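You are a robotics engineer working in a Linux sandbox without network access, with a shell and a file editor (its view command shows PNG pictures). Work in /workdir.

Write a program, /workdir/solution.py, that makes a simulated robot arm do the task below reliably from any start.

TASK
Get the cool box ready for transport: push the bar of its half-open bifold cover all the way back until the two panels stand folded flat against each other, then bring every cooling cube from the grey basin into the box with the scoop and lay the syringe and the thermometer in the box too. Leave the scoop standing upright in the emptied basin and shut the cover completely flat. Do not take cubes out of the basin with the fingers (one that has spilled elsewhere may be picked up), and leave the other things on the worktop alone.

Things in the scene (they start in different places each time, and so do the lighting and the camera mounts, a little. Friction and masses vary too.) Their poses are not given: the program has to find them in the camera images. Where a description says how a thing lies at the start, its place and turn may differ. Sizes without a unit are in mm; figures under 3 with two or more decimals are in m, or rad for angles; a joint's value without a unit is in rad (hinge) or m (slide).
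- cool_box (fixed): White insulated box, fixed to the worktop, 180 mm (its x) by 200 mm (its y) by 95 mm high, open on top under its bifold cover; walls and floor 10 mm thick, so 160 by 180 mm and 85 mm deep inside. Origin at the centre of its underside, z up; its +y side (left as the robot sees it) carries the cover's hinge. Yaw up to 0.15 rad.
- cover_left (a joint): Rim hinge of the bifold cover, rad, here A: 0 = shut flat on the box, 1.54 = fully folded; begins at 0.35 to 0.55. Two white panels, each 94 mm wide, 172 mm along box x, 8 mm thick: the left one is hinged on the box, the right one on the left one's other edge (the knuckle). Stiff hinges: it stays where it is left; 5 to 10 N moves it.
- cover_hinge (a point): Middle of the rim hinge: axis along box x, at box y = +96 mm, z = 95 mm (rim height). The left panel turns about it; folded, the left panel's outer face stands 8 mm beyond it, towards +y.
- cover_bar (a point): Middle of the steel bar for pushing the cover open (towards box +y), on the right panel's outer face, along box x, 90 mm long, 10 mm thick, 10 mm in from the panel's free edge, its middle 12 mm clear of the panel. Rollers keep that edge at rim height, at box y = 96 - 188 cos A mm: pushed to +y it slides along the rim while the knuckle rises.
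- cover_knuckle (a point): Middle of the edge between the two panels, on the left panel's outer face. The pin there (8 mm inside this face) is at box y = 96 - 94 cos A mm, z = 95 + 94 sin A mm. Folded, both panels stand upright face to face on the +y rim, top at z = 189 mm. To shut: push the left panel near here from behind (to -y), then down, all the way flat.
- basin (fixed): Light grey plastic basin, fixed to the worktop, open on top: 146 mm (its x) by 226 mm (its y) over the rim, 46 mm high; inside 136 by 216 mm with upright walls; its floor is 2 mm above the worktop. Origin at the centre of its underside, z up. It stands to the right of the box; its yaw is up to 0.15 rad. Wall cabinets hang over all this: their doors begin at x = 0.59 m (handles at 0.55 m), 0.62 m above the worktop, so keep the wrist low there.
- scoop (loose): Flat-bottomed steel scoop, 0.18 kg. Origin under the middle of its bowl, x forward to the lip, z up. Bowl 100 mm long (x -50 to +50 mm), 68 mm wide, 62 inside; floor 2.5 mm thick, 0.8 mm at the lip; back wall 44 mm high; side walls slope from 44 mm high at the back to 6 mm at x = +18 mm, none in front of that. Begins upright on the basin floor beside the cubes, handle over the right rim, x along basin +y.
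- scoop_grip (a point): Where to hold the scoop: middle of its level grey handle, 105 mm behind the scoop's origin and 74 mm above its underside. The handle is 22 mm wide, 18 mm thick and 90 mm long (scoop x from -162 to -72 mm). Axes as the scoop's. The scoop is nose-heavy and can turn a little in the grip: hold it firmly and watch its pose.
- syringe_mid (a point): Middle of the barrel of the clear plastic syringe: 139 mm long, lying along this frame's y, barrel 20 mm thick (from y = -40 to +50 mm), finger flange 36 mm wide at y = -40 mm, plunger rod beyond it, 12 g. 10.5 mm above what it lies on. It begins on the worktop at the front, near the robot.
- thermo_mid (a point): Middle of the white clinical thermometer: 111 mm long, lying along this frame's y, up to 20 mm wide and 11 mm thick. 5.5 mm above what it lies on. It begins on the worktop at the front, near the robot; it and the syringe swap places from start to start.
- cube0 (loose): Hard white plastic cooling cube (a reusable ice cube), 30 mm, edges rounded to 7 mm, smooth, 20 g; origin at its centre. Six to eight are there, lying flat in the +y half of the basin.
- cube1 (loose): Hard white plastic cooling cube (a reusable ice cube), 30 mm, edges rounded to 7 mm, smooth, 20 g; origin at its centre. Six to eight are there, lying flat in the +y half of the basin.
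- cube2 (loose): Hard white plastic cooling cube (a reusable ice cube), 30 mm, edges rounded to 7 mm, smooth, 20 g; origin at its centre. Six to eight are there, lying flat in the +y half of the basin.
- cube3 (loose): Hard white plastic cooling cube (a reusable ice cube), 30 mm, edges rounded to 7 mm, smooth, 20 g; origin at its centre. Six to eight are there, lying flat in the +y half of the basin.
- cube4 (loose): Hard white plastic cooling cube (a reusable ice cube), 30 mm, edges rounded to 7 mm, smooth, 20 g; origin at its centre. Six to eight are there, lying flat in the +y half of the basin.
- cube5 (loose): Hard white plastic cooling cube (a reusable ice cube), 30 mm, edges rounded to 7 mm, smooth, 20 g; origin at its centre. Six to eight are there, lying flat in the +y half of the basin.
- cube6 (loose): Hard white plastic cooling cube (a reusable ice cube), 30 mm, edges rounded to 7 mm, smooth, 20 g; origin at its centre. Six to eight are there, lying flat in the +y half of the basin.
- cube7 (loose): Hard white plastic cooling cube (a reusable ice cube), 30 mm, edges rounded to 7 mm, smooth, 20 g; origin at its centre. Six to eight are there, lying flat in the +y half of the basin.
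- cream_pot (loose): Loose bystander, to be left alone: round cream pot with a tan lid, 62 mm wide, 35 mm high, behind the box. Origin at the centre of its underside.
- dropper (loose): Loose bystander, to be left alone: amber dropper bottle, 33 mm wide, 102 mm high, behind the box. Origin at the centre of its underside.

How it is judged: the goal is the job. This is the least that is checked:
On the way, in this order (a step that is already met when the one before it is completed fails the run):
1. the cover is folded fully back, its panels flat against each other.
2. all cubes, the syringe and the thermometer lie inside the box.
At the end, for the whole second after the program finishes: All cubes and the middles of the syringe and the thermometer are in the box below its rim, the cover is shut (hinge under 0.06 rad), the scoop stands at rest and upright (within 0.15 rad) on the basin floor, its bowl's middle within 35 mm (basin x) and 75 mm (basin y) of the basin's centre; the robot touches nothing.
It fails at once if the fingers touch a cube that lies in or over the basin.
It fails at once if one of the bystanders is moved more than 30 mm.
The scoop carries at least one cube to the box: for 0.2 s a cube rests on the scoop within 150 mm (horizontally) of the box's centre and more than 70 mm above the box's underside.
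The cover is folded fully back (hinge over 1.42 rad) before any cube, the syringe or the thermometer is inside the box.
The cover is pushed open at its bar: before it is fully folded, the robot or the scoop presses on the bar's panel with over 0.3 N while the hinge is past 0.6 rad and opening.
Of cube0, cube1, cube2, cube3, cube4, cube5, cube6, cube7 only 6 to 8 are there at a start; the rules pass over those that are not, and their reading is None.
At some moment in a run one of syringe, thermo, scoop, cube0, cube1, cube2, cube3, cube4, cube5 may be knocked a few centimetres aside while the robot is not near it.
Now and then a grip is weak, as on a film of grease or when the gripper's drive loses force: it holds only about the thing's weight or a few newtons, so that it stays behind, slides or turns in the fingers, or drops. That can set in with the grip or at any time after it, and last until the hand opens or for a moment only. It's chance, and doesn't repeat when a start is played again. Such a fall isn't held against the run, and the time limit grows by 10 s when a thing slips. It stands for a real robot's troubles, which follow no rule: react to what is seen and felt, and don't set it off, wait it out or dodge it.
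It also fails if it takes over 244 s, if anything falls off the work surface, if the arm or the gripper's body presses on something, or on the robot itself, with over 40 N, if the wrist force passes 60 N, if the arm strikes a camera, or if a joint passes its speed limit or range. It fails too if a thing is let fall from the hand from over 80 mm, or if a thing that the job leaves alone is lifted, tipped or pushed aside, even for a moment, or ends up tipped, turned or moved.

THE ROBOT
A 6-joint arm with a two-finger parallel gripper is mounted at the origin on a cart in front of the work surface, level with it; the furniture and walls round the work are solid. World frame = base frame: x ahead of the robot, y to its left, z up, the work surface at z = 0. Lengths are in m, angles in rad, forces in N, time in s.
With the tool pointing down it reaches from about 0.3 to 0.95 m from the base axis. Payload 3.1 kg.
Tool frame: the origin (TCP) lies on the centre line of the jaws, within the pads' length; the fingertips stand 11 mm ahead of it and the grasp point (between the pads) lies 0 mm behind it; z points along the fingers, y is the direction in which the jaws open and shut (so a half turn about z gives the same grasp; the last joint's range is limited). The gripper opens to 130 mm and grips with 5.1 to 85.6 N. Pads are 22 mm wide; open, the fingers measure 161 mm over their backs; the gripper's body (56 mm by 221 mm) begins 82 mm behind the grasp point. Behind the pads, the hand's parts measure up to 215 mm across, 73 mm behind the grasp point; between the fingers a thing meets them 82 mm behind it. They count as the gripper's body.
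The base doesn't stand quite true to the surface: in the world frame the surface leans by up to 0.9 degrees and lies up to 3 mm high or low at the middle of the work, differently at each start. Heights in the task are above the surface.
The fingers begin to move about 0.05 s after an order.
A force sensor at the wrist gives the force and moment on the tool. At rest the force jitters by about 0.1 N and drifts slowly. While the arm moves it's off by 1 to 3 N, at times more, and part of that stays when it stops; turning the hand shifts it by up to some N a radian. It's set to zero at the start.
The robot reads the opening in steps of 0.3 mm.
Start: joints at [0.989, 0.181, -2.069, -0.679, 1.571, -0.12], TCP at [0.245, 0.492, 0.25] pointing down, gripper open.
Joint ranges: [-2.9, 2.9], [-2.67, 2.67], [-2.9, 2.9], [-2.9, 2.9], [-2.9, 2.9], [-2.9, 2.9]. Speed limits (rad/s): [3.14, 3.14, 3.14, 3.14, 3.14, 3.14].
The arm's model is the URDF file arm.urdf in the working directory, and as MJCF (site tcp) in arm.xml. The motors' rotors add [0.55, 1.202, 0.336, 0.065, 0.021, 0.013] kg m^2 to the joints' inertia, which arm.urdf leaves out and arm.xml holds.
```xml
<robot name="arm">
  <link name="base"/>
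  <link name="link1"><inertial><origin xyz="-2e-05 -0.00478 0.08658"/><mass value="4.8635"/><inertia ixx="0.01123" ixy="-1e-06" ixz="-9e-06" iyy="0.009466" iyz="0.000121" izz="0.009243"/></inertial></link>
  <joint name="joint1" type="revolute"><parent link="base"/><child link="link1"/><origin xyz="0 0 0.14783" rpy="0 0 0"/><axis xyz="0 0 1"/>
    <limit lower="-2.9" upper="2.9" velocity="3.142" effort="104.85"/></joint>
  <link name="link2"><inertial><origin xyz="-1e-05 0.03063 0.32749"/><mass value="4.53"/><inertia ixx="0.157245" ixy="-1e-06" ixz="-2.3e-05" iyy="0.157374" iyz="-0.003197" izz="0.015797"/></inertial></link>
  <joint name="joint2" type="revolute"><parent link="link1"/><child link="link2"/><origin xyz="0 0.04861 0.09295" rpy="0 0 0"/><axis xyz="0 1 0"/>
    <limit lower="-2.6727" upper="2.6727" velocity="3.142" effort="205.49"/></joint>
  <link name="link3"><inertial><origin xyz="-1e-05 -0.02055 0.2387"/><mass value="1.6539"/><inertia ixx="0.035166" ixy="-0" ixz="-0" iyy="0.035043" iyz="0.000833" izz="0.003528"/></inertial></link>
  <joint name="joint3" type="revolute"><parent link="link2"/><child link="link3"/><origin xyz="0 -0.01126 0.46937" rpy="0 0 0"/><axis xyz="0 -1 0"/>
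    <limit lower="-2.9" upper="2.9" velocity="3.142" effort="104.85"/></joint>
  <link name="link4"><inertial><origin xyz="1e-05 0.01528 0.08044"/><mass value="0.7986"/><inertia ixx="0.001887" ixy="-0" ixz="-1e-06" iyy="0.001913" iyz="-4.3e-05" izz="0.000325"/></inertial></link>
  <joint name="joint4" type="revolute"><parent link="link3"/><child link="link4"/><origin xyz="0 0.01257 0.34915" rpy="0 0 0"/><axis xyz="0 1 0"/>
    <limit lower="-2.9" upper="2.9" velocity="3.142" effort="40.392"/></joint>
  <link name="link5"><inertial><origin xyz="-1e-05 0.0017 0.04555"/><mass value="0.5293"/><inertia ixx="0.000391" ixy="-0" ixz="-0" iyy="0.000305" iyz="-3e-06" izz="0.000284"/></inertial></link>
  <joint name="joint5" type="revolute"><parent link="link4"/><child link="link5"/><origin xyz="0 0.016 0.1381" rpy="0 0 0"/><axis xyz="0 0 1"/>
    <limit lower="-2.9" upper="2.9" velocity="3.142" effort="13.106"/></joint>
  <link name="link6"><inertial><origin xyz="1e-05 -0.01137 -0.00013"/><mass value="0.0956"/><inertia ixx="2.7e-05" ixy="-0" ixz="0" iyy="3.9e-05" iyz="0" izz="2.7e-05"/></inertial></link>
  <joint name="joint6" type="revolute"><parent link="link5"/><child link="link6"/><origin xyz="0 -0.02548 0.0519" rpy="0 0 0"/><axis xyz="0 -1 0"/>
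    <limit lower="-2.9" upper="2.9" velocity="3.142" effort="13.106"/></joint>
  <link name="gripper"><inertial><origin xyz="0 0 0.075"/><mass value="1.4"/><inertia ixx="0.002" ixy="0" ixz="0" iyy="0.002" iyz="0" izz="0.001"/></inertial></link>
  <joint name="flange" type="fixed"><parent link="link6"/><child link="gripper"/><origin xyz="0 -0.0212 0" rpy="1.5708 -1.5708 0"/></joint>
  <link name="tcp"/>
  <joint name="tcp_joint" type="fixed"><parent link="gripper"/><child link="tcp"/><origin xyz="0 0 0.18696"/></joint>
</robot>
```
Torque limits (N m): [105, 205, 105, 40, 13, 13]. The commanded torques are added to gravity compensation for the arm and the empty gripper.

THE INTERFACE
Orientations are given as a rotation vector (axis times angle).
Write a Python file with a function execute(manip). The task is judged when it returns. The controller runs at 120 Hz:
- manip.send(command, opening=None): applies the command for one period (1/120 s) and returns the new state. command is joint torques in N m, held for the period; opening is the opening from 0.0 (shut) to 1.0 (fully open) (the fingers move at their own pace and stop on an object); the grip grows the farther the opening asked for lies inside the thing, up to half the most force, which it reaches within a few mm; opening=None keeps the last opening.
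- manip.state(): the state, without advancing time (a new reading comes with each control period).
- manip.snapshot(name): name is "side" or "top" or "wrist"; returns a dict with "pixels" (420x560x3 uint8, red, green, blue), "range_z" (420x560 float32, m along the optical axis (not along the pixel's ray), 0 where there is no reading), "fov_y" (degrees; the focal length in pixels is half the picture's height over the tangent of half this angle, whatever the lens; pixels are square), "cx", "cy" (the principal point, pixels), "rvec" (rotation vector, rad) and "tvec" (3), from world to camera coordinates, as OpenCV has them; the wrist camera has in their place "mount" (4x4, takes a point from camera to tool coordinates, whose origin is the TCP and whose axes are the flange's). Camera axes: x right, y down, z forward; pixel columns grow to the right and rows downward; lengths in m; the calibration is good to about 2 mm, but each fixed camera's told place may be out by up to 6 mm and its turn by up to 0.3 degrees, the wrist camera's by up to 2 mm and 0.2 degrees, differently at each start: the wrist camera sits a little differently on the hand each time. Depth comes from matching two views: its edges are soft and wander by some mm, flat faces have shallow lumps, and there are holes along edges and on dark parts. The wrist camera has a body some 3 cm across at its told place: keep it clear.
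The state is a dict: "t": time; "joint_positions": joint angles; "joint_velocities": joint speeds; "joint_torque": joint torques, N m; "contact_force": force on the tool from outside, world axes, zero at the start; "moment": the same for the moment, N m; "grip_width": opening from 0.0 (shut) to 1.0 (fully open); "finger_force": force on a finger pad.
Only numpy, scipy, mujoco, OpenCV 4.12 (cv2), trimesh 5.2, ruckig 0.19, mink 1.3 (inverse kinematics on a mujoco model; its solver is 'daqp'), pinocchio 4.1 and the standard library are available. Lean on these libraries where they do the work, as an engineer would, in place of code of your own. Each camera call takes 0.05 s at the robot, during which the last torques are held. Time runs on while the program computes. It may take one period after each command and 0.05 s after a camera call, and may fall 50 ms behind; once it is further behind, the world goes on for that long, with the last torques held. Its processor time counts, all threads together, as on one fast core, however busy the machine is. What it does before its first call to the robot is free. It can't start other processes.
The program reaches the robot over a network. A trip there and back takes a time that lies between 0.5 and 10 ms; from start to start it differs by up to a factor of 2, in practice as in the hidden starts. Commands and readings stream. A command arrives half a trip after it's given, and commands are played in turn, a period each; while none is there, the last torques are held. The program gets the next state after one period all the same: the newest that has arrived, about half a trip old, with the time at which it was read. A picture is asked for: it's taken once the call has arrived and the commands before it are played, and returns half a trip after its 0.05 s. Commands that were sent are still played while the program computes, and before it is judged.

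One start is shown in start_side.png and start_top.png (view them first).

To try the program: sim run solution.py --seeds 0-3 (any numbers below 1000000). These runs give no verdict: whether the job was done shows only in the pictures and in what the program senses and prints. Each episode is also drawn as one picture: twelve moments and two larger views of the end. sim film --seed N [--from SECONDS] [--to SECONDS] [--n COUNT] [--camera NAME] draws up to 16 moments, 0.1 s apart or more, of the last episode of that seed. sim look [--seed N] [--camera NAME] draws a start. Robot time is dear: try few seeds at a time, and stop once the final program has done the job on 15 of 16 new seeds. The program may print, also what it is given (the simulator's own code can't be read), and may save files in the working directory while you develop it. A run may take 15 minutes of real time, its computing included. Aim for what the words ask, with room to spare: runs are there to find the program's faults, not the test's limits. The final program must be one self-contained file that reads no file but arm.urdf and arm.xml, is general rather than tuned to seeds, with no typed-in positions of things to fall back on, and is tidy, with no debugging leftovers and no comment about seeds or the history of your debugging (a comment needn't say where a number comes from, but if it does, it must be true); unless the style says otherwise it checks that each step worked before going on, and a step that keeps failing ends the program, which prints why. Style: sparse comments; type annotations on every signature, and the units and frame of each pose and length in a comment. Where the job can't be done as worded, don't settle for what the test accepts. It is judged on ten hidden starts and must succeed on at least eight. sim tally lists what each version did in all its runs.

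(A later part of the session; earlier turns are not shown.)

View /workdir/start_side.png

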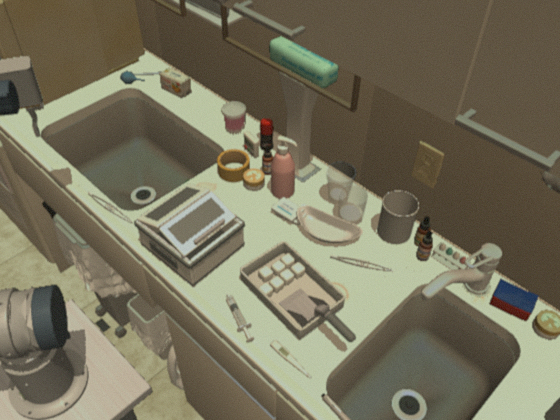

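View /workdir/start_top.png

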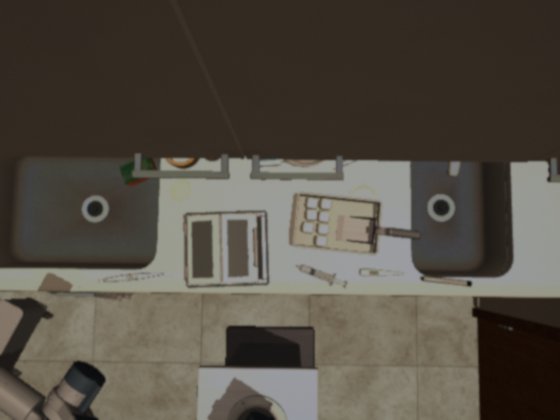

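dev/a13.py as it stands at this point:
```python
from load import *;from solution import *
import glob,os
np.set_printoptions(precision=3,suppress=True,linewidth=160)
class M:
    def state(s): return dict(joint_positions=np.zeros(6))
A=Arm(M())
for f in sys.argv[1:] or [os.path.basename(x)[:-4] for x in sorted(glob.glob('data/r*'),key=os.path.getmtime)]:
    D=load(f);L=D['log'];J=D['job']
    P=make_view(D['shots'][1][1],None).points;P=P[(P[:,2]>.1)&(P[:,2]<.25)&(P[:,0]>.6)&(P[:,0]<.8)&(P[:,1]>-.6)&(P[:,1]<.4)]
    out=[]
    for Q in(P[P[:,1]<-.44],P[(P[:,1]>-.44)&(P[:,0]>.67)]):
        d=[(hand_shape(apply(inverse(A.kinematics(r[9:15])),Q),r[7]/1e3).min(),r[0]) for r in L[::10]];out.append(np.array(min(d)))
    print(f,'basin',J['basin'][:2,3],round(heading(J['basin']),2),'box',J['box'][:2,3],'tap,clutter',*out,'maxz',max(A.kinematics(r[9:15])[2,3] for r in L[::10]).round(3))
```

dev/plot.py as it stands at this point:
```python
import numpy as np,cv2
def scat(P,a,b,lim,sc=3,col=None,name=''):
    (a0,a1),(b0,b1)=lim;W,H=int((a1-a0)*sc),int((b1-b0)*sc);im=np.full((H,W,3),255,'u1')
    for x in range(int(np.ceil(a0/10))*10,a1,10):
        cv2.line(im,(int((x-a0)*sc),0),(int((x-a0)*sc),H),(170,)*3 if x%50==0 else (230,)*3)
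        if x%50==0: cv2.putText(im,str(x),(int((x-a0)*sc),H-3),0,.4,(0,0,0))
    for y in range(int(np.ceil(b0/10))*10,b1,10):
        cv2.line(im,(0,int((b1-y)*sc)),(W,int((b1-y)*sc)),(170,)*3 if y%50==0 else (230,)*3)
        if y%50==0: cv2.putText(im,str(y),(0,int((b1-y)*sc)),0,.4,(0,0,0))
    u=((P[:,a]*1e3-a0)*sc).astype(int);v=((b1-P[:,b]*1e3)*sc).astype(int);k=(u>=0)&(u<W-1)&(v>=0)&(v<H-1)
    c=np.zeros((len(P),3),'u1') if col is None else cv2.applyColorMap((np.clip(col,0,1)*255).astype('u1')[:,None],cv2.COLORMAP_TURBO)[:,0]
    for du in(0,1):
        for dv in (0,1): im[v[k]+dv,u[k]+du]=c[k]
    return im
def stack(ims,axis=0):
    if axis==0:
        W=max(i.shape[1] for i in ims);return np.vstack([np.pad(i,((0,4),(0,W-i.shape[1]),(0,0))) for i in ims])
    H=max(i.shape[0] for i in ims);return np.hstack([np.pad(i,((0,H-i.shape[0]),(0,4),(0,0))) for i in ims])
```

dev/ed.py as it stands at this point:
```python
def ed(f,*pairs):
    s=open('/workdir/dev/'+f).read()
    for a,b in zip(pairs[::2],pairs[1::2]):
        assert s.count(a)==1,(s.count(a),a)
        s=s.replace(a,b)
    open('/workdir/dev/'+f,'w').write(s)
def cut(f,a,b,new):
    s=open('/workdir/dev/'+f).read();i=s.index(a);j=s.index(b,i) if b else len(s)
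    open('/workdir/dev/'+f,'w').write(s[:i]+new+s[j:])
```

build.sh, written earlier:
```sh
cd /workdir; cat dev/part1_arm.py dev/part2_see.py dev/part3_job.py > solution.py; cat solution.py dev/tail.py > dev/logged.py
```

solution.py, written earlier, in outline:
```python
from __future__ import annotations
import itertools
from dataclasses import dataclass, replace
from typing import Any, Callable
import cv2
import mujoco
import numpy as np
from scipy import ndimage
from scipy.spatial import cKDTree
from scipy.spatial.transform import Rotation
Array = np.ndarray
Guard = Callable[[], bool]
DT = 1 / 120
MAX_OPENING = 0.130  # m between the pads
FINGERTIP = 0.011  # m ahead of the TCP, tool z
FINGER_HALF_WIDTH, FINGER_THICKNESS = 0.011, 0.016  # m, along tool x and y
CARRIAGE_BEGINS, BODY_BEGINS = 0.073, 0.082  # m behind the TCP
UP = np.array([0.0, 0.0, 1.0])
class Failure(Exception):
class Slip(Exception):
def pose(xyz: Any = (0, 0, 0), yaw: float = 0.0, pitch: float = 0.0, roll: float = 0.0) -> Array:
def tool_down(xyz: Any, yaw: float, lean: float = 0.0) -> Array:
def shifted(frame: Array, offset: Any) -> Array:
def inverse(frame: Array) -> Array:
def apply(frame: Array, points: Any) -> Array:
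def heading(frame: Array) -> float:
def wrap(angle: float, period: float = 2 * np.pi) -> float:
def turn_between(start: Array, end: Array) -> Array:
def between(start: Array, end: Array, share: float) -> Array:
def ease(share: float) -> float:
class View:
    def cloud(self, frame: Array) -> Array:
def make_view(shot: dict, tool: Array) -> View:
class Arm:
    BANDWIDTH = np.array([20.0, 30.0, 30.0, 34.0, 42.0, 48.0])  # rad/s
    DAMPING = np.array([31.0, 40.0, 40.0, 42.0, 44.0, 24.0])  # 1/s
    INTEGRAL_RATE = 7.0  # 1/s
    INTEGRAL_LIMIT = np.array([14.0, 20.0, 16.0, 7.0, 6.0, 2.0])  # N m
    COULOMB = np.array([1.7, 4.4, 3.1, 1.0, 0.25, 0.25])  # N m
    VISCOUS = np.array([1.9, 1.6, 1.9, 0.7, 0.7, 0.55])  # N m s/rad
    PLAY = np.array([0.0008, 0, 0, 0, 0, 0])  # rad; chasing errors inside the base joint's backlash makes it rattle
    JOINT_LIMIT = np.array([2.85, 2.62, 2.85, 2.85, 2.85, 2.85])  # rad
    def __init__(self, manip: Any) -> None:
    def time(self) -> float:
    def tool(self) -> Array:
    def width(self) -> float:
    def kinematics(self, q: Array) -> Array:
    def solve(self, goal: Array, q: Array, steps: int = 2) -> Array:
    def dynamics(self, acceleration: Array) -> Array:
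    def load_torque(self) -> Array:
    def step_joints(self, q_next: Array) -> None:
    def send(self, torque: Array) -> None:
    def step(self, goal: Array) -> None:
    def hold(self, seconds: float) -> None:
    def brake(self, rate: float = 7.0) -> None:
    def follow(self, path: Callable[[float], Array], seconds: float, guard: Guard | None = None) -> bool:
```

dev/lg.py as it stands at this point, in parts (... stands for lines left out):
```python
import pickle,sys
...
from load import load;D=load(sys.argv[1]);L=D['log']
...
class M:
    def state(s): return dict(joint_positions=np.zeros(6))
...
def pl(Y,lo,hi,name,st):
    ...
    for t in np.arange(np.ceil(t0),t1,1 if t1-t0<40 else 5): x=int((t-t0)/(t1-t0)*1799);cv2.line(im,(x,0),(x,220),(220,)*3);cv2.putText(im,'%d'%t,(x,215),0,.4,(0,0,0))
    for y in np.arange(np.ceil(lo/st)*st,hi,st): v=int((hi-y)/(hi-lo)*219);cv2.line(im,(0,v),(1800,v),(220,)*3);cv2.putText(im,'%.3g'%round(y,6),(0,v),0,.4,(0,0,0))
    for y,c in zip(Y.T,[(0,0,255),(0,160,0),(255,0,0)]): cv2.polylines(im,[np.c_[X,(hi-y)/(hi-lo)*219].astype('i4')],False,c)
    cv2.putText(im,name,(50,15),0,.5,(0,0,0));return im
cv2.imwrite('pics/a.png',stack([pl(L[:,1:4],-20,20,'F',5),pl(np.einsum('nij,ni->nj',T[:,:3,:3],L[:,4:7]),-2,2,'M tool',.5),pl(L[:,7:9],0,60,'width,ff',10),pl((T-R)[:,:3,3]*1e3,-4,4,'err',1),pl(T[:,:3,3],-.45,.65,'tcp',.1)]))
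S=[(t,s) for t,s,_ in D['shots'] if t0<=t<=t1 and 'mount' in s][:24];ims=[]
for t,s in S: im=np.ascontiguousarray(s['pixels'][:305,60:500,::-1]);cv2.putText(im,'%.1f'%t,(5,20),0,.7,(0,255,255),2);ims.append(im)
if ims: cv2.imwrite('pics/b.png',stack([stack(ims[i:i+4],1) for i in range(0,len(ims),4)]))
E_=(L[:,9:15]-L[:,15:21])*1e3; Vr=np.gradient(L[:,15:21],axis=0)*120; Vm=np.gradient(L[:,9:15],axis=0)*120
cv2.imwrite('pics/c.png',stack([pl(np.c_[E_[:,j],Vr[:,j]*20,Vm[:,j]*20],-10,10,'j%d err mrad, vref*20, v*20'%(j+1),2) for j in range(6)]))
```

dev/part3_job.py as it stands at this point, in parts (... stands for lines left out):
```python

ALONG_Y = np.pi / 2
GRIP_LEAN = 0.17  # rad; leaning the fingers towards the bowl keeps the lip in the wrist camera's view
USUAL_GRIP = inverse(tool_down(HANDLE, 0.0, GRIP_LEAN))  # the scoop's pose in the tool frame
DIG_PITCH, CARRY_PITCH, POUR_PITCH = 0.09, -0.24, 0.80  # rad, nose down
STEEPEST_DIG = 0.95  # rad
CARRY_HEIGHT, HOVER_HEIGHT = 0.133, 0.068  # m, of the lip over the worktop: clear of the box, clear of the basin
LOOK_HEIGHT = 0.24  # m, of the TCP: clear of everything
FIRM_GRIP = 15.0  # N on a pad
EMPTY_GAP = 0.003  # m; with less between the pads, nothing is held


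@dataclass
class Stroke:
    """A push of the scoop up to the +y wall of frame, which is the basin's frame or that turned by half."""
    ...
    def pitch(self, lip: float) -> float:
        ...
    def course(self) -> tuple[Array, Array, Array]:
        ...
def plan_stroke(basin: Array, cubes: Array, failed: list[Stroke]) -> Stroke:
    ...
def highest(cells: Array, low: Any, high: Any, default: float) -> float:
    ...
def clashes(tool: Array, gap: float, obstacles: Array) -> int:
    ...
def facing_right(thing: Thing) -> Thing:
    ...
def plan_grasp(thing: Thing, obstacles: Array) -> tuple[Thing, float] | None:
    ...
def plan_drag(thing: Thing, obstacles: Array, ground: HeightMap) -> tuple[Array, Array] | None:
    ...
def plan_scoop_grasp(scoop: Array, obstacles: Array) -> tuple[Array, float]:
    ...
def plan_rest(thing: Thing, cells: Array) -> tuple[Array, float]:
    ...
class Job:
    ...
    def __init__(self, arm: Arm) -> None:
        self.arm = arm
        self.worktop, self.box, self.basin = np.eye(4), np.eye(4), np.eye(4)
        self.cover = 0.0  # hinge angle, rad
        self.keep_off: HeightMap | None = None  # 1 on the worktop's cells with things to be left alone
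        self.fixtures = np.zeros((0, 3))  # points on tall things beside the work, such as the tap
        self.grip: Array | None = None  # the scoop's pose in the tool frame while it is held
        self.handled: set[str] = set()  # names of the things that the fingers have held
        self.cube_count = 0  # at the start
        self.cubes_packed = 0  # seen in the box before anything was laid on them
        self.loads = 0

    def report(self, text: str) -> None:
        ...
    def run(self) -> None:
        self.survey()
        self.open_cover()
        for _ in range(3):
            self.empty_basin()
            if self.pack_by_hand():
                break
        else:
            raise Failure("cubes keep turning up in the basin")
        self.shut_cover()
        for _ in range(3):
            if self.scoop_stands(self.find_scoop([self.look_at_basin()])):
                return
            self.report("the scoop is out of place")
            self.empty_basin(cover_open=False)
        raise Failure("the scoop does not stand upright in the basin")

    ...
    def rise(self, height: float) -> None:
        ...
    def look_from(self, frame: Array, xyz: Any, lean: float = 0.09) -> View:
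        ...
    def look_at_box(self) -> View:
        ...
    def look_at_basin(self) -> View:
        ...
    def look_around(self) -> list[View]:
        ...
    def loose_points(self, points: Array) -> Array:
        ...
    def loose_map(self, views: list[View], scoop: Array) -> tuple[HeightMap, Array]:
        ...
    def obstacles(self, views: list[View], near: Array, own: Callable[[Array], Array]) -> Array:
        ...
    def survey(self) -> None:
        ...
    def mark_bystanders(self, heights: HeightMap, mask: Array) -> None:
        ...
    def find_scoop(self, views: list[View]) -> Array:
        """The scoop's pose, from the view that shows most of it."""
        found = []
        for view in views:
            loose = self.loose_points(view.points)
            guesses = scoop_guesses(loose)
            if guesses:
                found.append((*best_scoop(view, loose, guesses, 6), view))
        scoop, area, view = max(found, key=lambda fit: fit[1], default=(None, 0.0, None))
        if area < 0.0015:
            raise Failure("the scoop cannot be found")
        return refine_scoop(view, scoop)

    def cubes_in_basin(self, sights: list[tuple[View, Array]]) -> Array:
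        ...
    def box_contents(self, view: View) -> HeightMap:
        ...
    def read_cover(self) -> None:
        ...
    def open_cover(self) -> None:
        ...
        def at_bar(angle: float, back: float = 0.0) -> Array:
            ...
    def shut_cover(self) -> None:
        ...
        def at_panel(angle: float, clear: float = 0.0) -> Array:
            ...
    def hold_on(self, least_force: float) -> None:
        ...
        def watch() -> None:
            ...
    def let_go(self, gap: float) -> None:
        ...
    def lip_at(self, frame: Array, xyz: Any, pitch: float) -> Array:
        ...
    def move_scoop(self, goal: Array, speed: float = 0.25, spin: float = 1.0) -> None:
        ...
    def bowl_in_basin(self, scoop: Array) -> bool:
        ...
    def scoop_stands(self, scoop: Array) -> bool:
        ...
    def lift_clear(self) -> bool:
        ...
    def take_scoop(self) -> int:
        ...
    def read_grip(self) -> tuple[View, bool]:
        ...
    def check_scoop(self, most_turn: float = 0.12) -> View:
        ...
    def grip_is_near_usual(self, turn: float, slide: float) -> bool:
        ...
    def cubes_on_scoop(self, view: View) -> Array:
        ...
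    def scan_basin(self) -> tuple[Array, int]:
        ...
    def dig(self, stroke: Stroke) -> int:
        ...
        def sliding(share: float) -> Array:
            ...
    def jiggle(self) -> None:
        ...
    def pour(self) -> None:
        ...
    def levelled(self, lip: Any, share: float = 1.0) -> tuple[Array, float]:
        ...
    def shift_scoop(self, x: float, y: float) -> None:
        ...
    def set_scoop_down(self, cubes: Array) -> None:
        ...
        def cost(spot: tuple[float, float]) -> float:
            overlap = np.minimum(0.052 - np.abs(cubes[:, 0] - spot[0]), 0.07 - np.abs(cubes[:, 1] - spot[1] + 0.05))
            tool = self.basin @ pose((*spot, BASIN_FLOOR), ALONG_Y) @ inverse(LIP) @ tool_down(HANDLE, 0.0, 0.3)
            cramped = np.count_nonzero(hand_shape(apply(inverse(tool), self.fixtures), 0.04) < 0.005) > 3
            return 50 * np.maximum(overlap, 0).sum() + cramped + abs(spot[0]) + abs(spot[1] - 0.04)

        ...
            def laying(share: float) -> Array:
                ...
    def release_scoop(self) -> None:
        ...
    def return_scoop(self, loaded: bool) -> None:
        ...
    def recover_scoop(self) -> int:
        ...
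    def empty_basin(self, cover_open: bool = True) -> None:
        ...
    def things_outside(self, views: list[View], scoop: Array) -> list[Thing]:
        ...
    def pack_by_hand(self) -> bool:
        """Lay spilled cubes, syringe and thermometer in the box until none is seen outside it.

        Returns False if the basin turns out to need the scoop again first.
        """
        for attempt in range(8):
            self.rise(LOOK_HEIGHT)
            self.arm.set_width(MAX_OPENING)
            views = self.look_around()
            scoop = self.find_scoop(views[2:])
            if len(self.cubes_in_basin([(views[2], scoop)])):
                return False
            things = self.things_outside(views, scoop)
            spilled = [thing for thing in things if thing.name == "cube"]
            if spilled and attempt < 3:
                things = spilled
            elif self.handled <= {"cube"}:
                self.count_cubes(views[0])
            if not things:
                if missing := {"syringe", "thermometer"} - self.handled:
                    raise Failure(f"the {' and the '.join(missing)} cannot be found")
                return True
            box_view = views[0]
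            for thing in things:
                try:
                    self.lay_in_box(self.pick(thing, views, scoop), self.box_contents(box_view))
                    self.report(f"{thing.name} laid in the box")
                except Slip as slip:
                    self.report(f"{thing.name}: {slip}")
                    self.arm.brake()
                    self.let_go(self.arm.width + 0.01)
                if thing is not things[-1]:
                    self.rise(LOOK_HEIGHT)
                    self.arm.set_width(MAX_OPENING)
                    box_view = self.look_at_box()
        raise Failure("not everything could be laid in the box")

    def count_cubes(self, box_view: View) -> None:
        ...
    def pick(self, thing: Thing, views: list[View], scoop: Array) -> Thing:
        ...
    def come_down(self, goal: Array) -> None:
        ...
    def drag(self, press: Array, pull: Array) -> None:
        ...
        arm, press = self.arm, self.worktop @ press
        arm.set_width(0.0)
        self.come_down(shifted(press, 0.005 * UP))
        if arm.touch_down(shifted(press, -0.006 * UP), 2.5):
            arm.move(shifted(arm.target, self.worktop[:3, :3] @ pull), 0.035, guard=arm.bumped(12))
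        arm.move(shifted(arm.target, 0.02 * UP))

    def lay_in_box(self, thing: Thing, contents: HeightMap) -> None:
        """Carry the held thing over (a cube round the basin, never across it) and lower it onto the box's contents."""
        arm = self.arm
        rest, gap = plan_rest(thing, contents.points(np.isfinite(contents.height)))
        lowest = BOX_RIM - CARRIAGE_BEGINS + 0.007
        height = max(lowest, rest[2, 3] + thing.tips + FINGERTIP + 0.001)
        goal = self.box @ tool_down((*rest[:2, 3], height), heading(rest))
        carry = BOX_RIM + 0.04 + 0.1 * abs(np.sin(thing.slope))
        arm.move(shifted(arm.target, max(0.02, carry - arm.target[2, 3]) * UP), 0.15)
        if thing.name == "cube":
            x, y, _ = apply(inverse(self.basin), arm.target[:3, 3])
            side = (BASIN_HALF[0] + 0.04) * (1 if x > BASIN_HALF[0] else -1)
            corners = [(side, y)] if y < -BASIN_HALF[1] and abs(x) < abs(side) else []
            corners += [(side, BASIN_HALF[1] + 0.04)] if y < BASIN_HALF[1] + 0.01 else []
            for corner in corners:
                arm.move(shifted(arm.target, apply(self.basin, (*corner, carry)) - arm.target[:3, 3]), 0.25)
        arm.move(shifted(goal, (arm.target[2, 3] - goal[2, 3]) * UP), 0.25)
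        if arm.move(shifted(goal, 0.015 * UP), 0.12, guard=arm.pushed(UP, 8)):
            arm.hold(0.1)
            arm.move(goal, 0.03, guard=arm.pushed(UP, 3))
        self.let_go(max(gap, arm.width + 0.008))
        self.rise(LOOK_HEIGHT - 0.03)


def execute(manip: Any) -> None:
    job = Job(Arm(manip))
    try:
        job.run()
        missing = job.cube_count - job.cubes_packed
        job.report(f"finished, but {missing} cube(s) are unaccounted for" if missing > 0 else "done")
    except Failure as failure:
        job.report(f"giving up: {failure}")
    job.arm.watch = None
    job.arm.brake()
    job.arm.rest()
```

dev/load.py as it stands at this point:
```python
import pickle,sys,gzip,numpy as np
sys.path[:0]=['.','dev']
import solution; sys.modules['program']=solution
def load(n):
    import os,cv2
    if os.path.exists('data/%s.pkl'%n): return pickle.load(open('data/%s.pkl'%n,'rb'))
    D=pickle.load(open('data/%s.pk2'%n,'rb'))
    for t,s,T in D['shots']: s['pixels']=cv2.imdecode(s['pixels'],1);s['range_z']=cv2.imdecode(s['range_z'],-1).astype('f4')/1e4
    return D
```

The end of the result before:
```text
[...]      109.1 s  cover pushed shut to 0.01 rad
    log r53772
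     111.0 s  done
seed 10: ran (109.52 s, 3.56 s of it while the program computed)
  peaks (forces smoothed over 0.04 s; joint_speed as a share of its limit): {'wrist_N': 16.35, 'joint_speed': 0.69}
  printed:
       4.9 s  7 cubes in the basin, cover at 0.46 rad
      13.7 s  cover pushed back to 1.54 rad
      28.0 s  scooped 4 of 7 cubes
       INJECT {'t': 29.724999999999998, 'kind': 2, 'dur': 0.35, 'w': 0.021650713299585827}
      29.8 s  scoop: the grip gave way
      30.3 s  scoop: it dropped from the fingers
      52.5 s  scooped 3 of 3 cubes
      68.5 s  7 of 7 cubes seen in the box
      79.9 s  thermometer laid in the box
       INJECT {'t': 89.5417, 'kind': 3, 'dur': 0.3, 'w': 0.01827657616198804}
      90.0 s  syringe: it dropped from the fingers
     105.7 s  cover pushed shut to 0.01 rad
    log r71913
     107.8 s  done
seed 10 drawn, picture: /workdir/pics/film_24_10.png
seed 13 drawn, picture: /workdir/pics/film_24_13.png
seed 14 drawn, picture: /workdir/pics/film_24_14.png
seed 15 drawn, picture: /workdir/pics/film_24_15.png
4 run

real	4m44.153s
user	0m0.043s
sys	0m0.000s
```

```bash
cd /workdir; python dev/a13.py r71913; cat > dev/sheet.py <<'E'
from load import *;from plot import stack;import cv2
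rows=[]
for a in sys.argv[1:]:
    f,*ts=a.split(',');D=load(f);ims=[]
    for t in ts:
        t,s,_=min([x for x in D['shots'] if 'mount' in x[1]],key=lambda x:abs(x[0]-float(t)));im=np.ascontiguousarray(s['pixels'][:305,100:460,::-1]);cv2.putText(im,'%s %.1f'%(f,t),(5,20),0,.6,(0,255,255),2);ims.append(im)
    rows.append(stack(ims,1))
cv2.imwrite('pics/b.png',stack(rows))
E
python dev/sheet.py r82171,38.5,40,97,99.5,111 r79062,53,67.5,70,82.5,96 r53772,71,80.5,83,86,98 r71913,33.5,35,37.5,39,94; python dev/lg.py r53772 73 79 >/dev/null; cp pics/a.png pics/c1.png; python dev/sheet.py r82171,38.5,40,97,99.5,111 r79062,53,67.5,70,82.5,96 r53772,71,80.5,83,86,98 r71913,33.5,35,37.5,39,94
```

View /workdir/pics/b.png

```text
r71913 basin [ 0.558 -0.276] -0.02 box [0.496 0.113] tap,clutter [-0.005 48.8  ] [ 0.118 41.4  ] maxz 0.29
```

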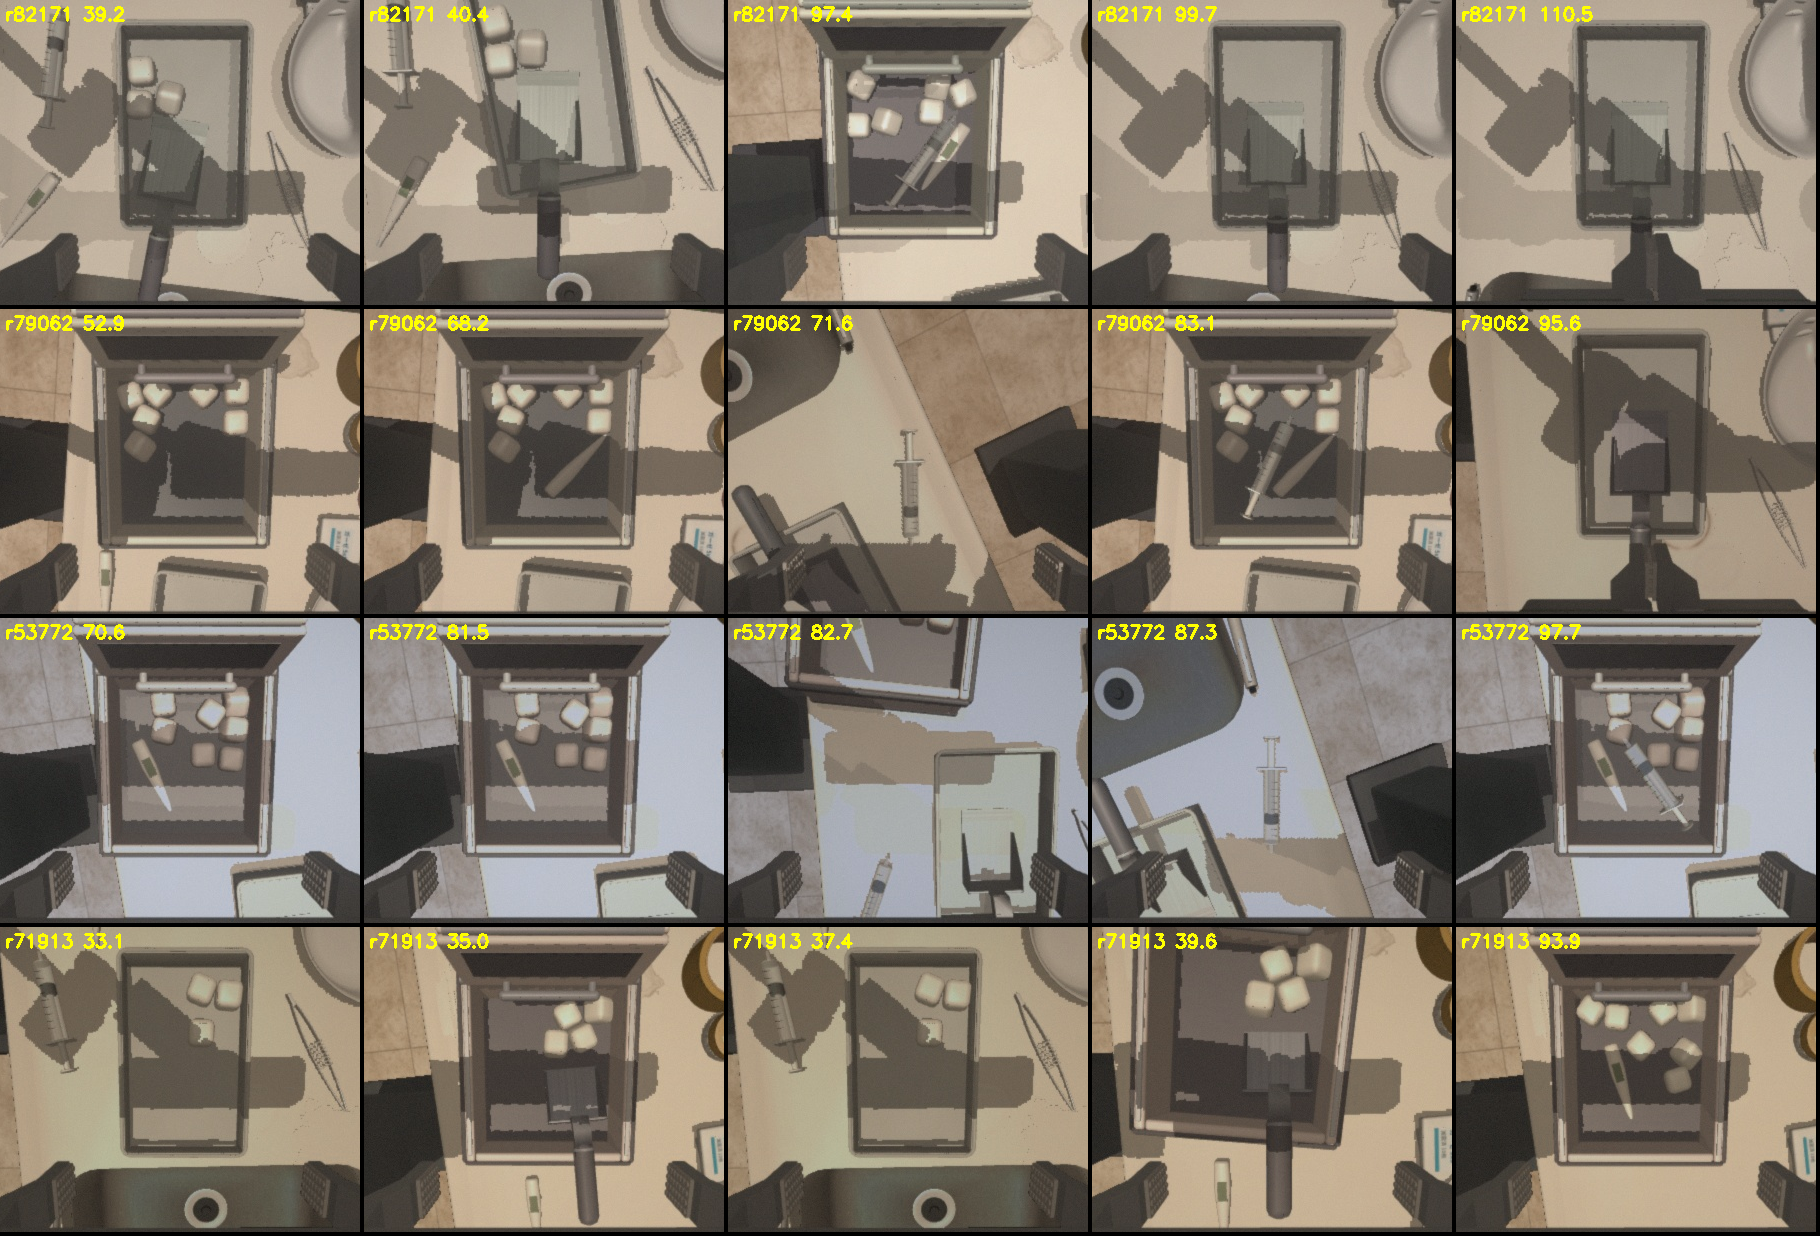

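```bash
cd /workdir; python dev/lg.py r71913 44 53; cp pics/a.png pics/c1.png; sim film --seed 10 --from 89.2 --to 90.7 --n 16
```

View /workdir/pics/c1.png

View /workdir/pics/film_24_10.png

```text
check_scoop       44.5   44.8 (array([ 0.009, -0.028, -0.014]), array([10.669, -0.682,  1.53 ])) 
check_scoop       45.5   45.8 (array([ 0.004, -0.023, -0.01 ]), array([11.311, -1.434,  2.404])) 
check_scoop       46.4   46.7 (array([ 0.006, -0.024, -0.007]), array([10.829, -1.236,  2.06 ])) 
check_scoop       52.2   52.5 (array([ 0.004, -0.024, -0.008]), array([11.027, -1.469,  2.272])) 
dig               45.8   52.5 (array([ 0.004, -0.024, -0.008]), array([11.027, -1.469,  2.272])) [{'lane': np.float64(0.027999999999999997), 'start': np.float64(-0.003999999999999934), 'behind': [(np.float64(-0.108), 0.046)], 'flattest': 0.09}]
pour              52.5   57.5 (array([ 0.003, -0.044, -0.008]), array([11.201, -1.69 ,  2.297])) 
picture: /workdir/pics/part_1_10.png
```

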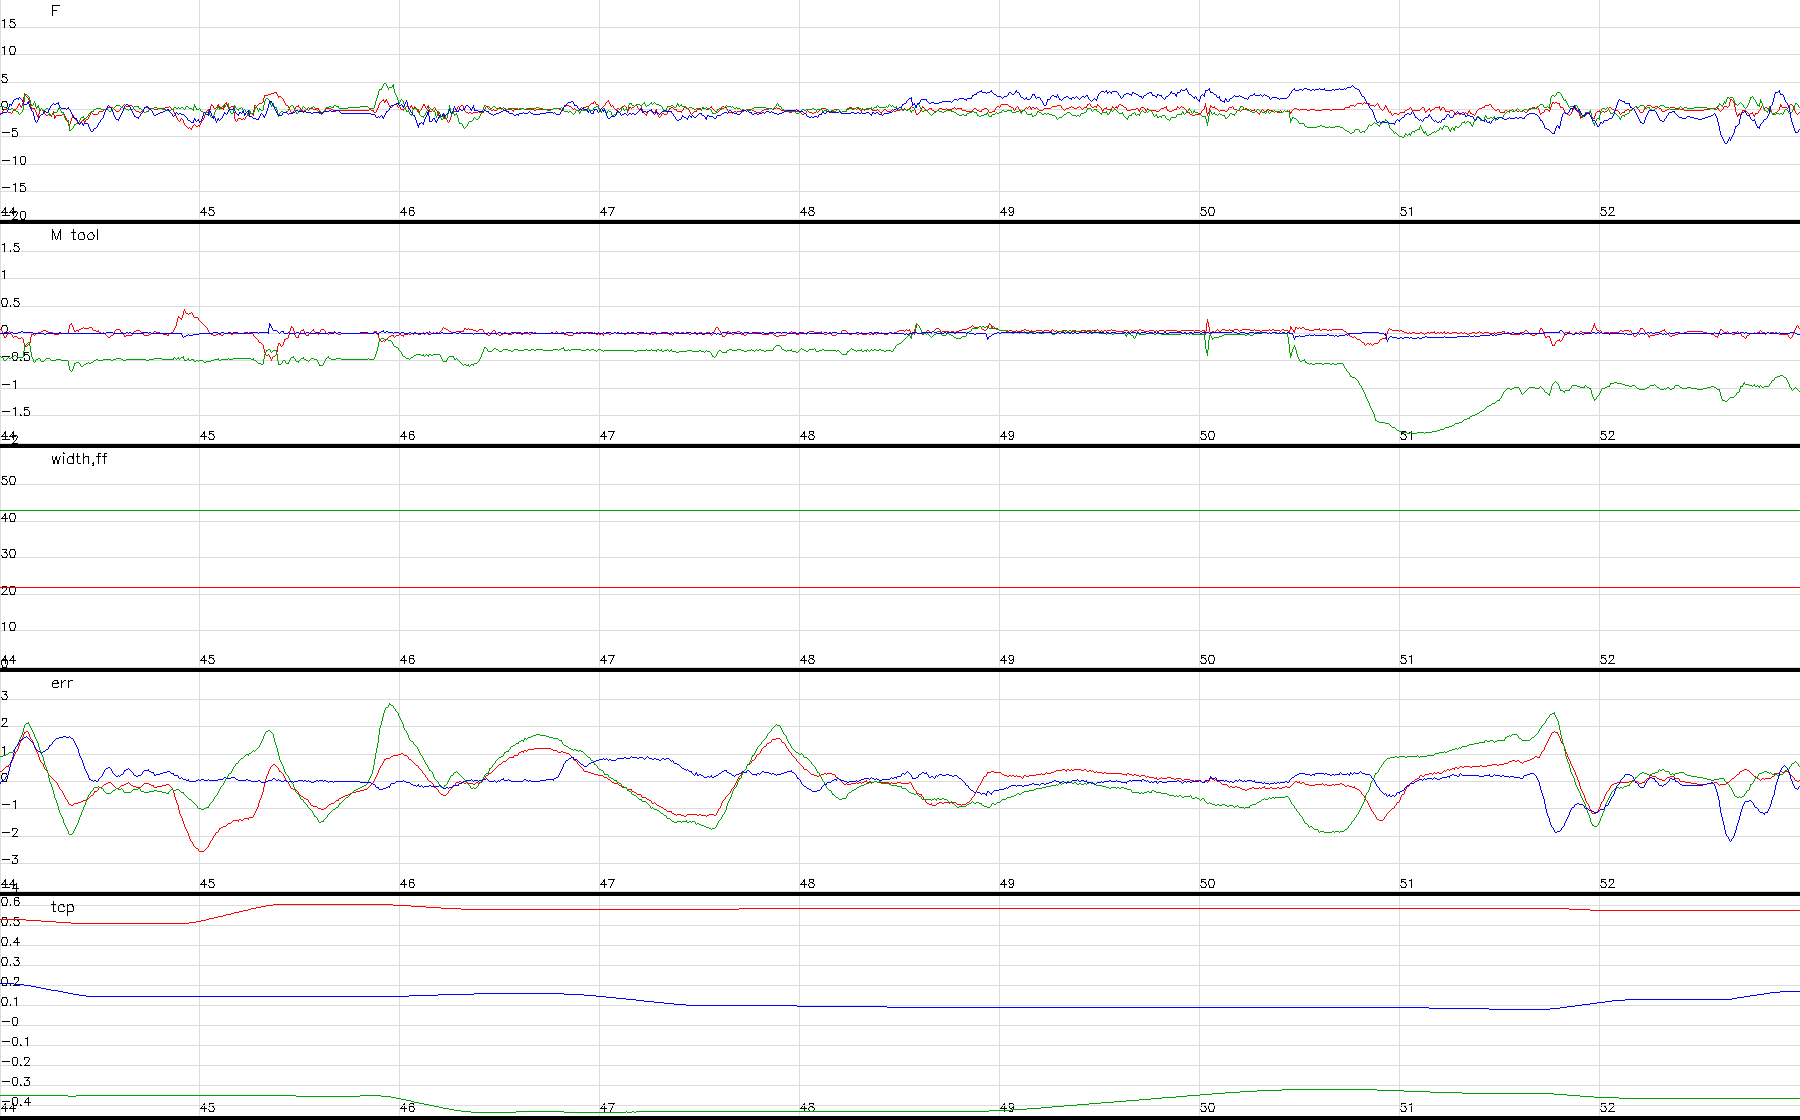

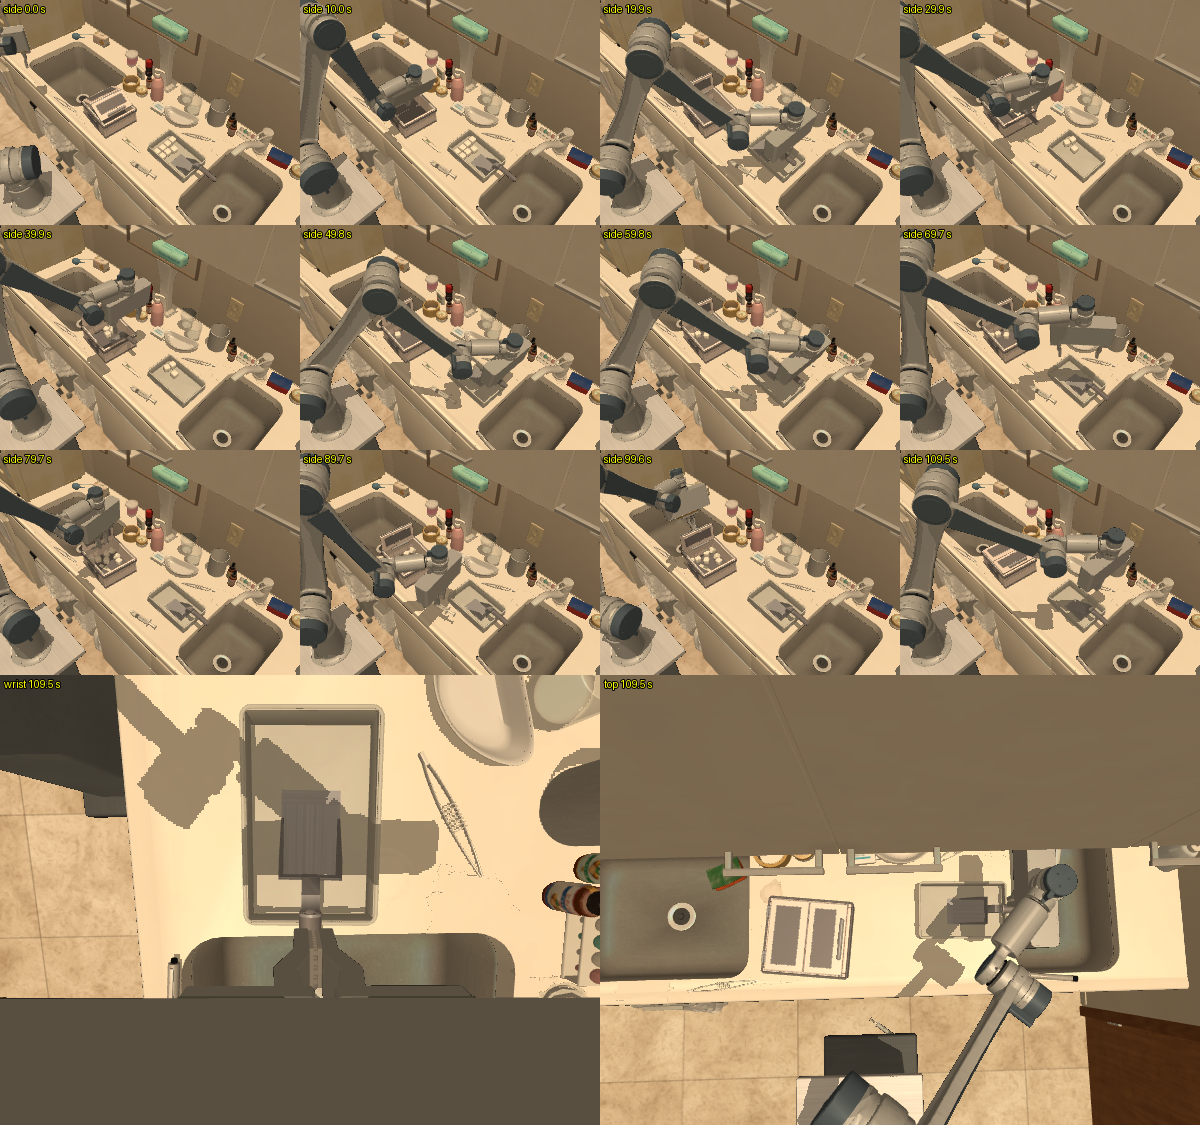

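```bash
cd /workdir/dev; python - <<'E'
from ed import *
f='part3_job.py'
cut(f,'        carry = BOX_RIM + 0.04','        arm.move(shifted(goal, (arm.target','''        for point in self.route(thing):
            arm.move(shifted(arm.target, point - arm.target[:3, 3]), 0.2)
''')
ed(f,'''    def lay_in_box(self, thing: Thing, contents: HeightMap) -> None:
        """Carry the held thing over (a cube round the basin, never across it) and lower it onto the box's contents."""
''','''    def route(self, thing: Thing) -> list[Array]:
        """TCP waypoints (m) that get the held thing high enough to cross the box's rim."""
        start = self.arm.target[:3, 3]
        high = max(BOX_RIM + 0.018 + thing.tips + FINGERTIP + 0.1 * abs(np.sin(thing.slope)), start[2] + 0.01)
        x, y, _ = apply(inverse(self.basin), start)
        if thing.name == "cube":  # round the basin, never across it
            side = (BASIN_HALF[0] + 0.04) * (1 if x > BASIN_HALF[0] else -1)
            corners = [(side, y)] if y < -BASIN_HALF[1] and abs(x) < abs(side) else []
            corners += [(side, BASIN_HALF[1] + 0.04)] if y < BASIN_HALF[1] + 0.01 else []
            return [apply(self.basin, (*corner, high)) for corner in [(x, y), *corners]]
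        in_front = x < -BASIN_HALF[0] and thing.middle[2] < 0.027
        x, y, _ = apply(inverse(self.box), start)
        lead = np.abs(thing.ends).max() * abs(np.sin(thing.yaw - heading(self.box))) + 0.01
        if not in_front or y + lead > -BOX_HALF[1]:
            return [apply(self.box, (x, y, high))]
        # Stay low while near the worktop's edge, where a dropped thing could bounce off.
        low, short = BASIN_RIM + 0.007 + thing.tips + FINGERTIP, max(y, -BOX_HALF[1] - lead - 0.02)
        return list(apply(self.box, [(x, y, low), (x, short, low), (max(x, 0.0), short, high)]))

    def lay_in_box(self, thing: Thing, contents: HeightMap) -> None:
        """Carry the held thing over and lower it onto the box's contents."""
''','''            box_view = views[0]
            for thing in things:
                try:
                    self.lay_in_box(self.pick(thing, views, scoop), self.box_contents(box_view))
                    self.report(f"{thing.name} laid in the box")
                except Slip as slip:
                    self.report(f"{thing.name}: {slip}")
                    self.arm.brake()
                    self.let_go(self.arm.width + 0.01)
                if thing is not things[-1]:
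                    self.rise(LOOK_HEIGHT)
                    self.arm.set_width(MAX_OPENING)
                    box_view = self.look_at_box()
        raise Failure("not everything could be laid in the box")
''','''            contents = self.box_contents(views[0])
            for thing in things:
                contents = self.pack(thing, views, scoop, contents)
        raise Failure("not everything could be laid in the box")

    def pack(self, thing: Thing, views: list[View], scoop: Array, before: HeightMap) -> HeightMap:
        """One try at getting a thing into the box. Returns the box's contents afterwards."""
        laid = False
        try:
            self.lay_in_box(self.pick(thing, views, scoop), before)
            laid = True
        except Slip as slip:
            self.report(f"{thing.name}: {slip}")
            self.arm.brake()
            self.let_go(self.arm.width + 0.01)
        self.rise(LOOK_HEIGHT)
        self.arm.set_width(MAX_OPENING)
        after = self.box_contents(self.look_at_box())
        risen = ndimage.binary_opening(after.height - before.height > 0.0025, np.ones((2, 2)))
        if laid or np.count_nonzero(risen) > 80:
            self.packed.add(thing.name)
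            self.report(f"{thing.name} {'laid in' if laid else 'has fallen into'} the box")
        return after
''','''                if missing := {"syringe", "thermometer"} - self.handled:
                    raise Failure(f"the {' and the '.join(missing)} cannot be found")
                return True
''','''                if INSTRUMENTS <= self.handled:
                    return True
                if attempt:
                    raise Failure(f"the {' and the '.join(INSTRUMENTS - self.handled)} cannot be found")
''','''        self.cube_count = 0  #''','''        self.packed: set[str] = set()  # names of the things known to have reached the box
        self.cube_count = 0  #''','''FIRM_GRIP =''','''INSTRUMENTS = {"syringe", "thermometer"}
FIRM_GRIP =''','''        missing = job.cube_count - job.cubes_packed
        job.report(f"finished, but {missing} cube(s) are unaccounted for" if missing > 0 else "done")
''','''        missing = [*(INSTRUMENTS - job.packed), *["cube"] * (job.cube_count - job.cubes_packed)]
        job.report(f"finished, but not seen in the box: {', '.join(missing)}" if missing else "done")
''','''        self.shut_cover()
        for _ in range(3):
''','''        self.shut_cover()
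        for _ in range(3):
            self.rise(LOOK_HEIGHT)
            self.arm.set_width(MAX_OPENING)
''','''            guesses = scoop_guesses(loose)
            if guesses:
                found.append((*best_scoop(view, loose, guesses, 6), view))
''','''            if len(loose) > 100:
                parked = self.basin @ pose((0, PARKED_LIP, BASIN_FLOOR), ALONG_Y) @ inverse(LIP)
                found.append((*best_scoop(view, loose, [parked, *scoop_guesses(loose)], 6), view))
''','abs(spot[1] - 0.04)','abs(spot[1] - PARKED_LIP)','''LOOK_HEIGHT = 0.24''','''PARKED_LIP = 0.038  # m, basin y
LOOK_HEIGHT = 0.24''')
E
cd ..; cat > dev/faults.json <<'E'
[[["lay_in_box",1,1.3,3,0.3],["lay_in_box",2,1.5,3,0.3]],
 [["lay_in_box",1,1.7,3,0.3],["lay_in_box",2,1.9,3,0.3]],
 [["lay_in_box",1,2.2,3,0.3],["lay_in_box",2,0.8,3,0.3]],
 [["lay_in_box",1,0.7,3,0.3],["lay_in_box",2,2.5,3,0.3]]]
E
rm -f dev/claim*; sh dev/build.sh; python -c "import solution" && time sim run dev/logged.py --seeds 16-19
```

```text
seed 16: ran (118.87 s, 2.52 s of it while the program computed)
  peaks (forces smoothed over 0.04 s; joint_speed as a share of its limit): {'wrist_N': 17.14, 'joint_speed': 0.71}
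  printed:
       4.8 s  6 cubes in the basin, cover at 0.51 rad
      13.4 s  cover pushed back to 1.54 rad
      27.6 s  scooped 4 of 6 cubes
      42.4 s  scooped 2 of 2 cubes
      58.2 s  6 of 6 cubes seen in the box
       INJECT {'t': 67.4333, 'kind': 3, 'dur': 0.3, 'w': 0.017433041877588592}
      67.9 s  thermometer: it dropped from the fingers
       INJECT {'t': 79.625, 'kind': 3, 'dur': 0.3, 'w': 0.01827657616198804}
      80.1 s  syringe: it dropped from the fingers
      84.8 s  syringe has fallen into the box
     102.7 s  thermometer laid in the box
     115.0 s  cover pushed shut to 0.01 rad
    log r6177
     117.1 s  done
seed 17: ran (114.1 s, 2.73 s of it while the program computed)
  peaks (forces smoothed over 0.04 s; joint_speed as a share of its limit): {'wrist_N': 18.5, 'joint_speed': 0.66}
  printed:
       5.0 s  6 cubes in the basin, cover at 0.39 rad
      13.2 s  cover pushed back to 1.54 rad
      27.4 s  scooped 4 of 6 cubes
      40.4 s  scooped 2 of 2 cubes
      54.6 s  6 of 6 cubes seen in the box
       INJECT {'t': 63.133300000000006, 'kind': 3, 'dur': 0.3, 'w': 0.01687068568798896}
      63.6 s  thermometer: it dropped from the fingers
       INJECT {'t': 76.8917, 'kind': 3, 'dur': 0.3, 'w': 0.01827657616198804}
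      81.5 s  syringe laid in the box
      98.8 s  thermometer laid in the box
     110.5 s  cover pushed shut to 0.01 rad
    log r81235
     112.3 s  done
seed 18: ran (186.48 s, 5.7 s of it while the program computed)
  peaks (forces smoothed over 0.04 s; joint_speed as a share of its limit): {'wrist_N': 15.09, 'joint_speed': 0.77}
  printed:
       5.0 s  8 cubes in the basin, cover at 0.55 rad
      13.5 s  cover pushed back to 1.54 rad
      28.5 s  scooped 4 of 8 cubes
      42.6 s  scooped 4 of 4 cubes
      57.2 s  8 of 8 cubes seen in the box
       INJECT {'t': 66.6667, 'kind': 3, 'dur': 0.3, 'w': 0.017433041877588592}
      67.2 s  thermometer: it dropped from the fingers
      74.3 s  syringe: there was no room for the fingers
       INJECT {'t': 88.95, 'kind': 3, 'dur': 0.3, 'w': 0.017433041877588592}
      89.4 s  thermometer: it dropped from the fingers
      96.9 s  syringe: there was no room for the fingers
     105.0 s  thermometer: there was no room for the fingers
     110.0 s  syringe: there was no room for the fingers
     118.0 s  thermometer: there was no room for the fingers
     123.1 s  syringe: there was no room for the fingers
     131.2 s  thermometer: there was no room for the fingers
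     136.2 s  syringe: there was no room for the fingers
     144.3 s  thermometer: there was no room for the fingers
     149.3 s  syringe: there was no room for the fingers
     157.4 s  thermometer: there was no room for the fingers
     162.5 s  syringe: there was no room for the fingers
     170.5 s  thermometer: there was no room for the fingers
     180.1 s  syringe: there was no room for the fingers, so it was drawn aside
    Traceback (most recent call last):
      File "/workdir/dev/logged.py", line 1634, in _r
        try: _run(self); self.arm.rest()
             ~~~~^^^^^^
      File "/workdir/dev/logged.py", line 952, in run
        if self.pack_by_hand():
           ~~~~~~~~~~~~~~~~~^^
      File "/workdir/dev/logged.py", line 1476, in pack_by_hand
        raise Failure("not everything could be laid in the box")
    program.Failure: not everything could be laid in the box
    log r52119
     184.6 s  giving up: not everything could be laid in the box
seed 19: ran (184.28 s, 6.03 s of it while the program computed)
  peaks (forces smoothed over 0.04 s; joint_speed as a share of its limit): {'wrist_N': 14.3, 'joint_speed': 0.74}
  printed:
       4.8 s  7 cubes in the basin, cover at 0.41 rad
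      13.2 s  cover pushed back to 1.54 rad
      27.3 s  scooped 4 of 7 cubes
      41.5 s  scooped 2 of 3 cubes
      54.6 s  scooped 1 of 1 cubes
      69.8 s  7 of 7 cubes seen in the box
       INJECT {'t': 78.325, 'kind': 3, 'dur': 0.3, 'w': 0.01658950759318914}
      78.8 s  thermometer: it dropped from the fingers
       INJECT {'t': 90.725, 'kind': 3, 'dur': 0.3, 'w': 0.01827657616198804}
      91.2 s  syringe: it dropped from the fingers
     112.0 s  cube laid in the box
     115.2 s  cube: it is not where it was seen
     123.9 s  thermometer: there was no room for the fingers
     127.6 s  syringe: there was no room for the fingers
     134.4 s  thermometer: there was no room for the fingers
     138.2 s  syringe: there was no room for the fingers
     145.0 s  thermometer: there was no room for the fingers
     148.7 s  syringe: there was no room for the fingers
     155.5 s  thermometer: there was no room for the fingers
     159.2 s  syringe: there was no room for the fingers
     166.1 s  thermometer: there was no room for the fingers
     169.8 s  syringe: there was no room for the fingers
     176.6 s  thermometer: there was no room for the fingers
     180.3 s  syringe: there was no room for the fingers
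    Traceback (most recent call last):
      File "/workdir/dev/logged.py", line 1634, in _r
        try: _run(self); self.arm.rest()
             ~~~~^^^^^^
      File "/workdir/dev/logged.py", line 952, in run
        if self.pack_by_hand():
           ~~~~~~~~~~~~~~~~~^^
      File "/workdir/dev/logged.py", line 1476, in pack_by_hand
        raise Failure("not everything could be laid in the box")
    program.Failure: not everything could be laid in the box
    log r96044
     182.3 s  giving up: not everything could be laid in the box
seed 16 drawn, picture: /workdir/pics/film_28_16.png
seed 17 drawn, picture: /workdir/pics/film_28_17.png
seed 18 drawn, picture: /workdir/pics/film_28_18.png
seed 19 drawn, picture: /workdir/pics/film_28_19.png
4 run

real	6m23.116s
user	0m0.034s
sys	0m0.012s
```

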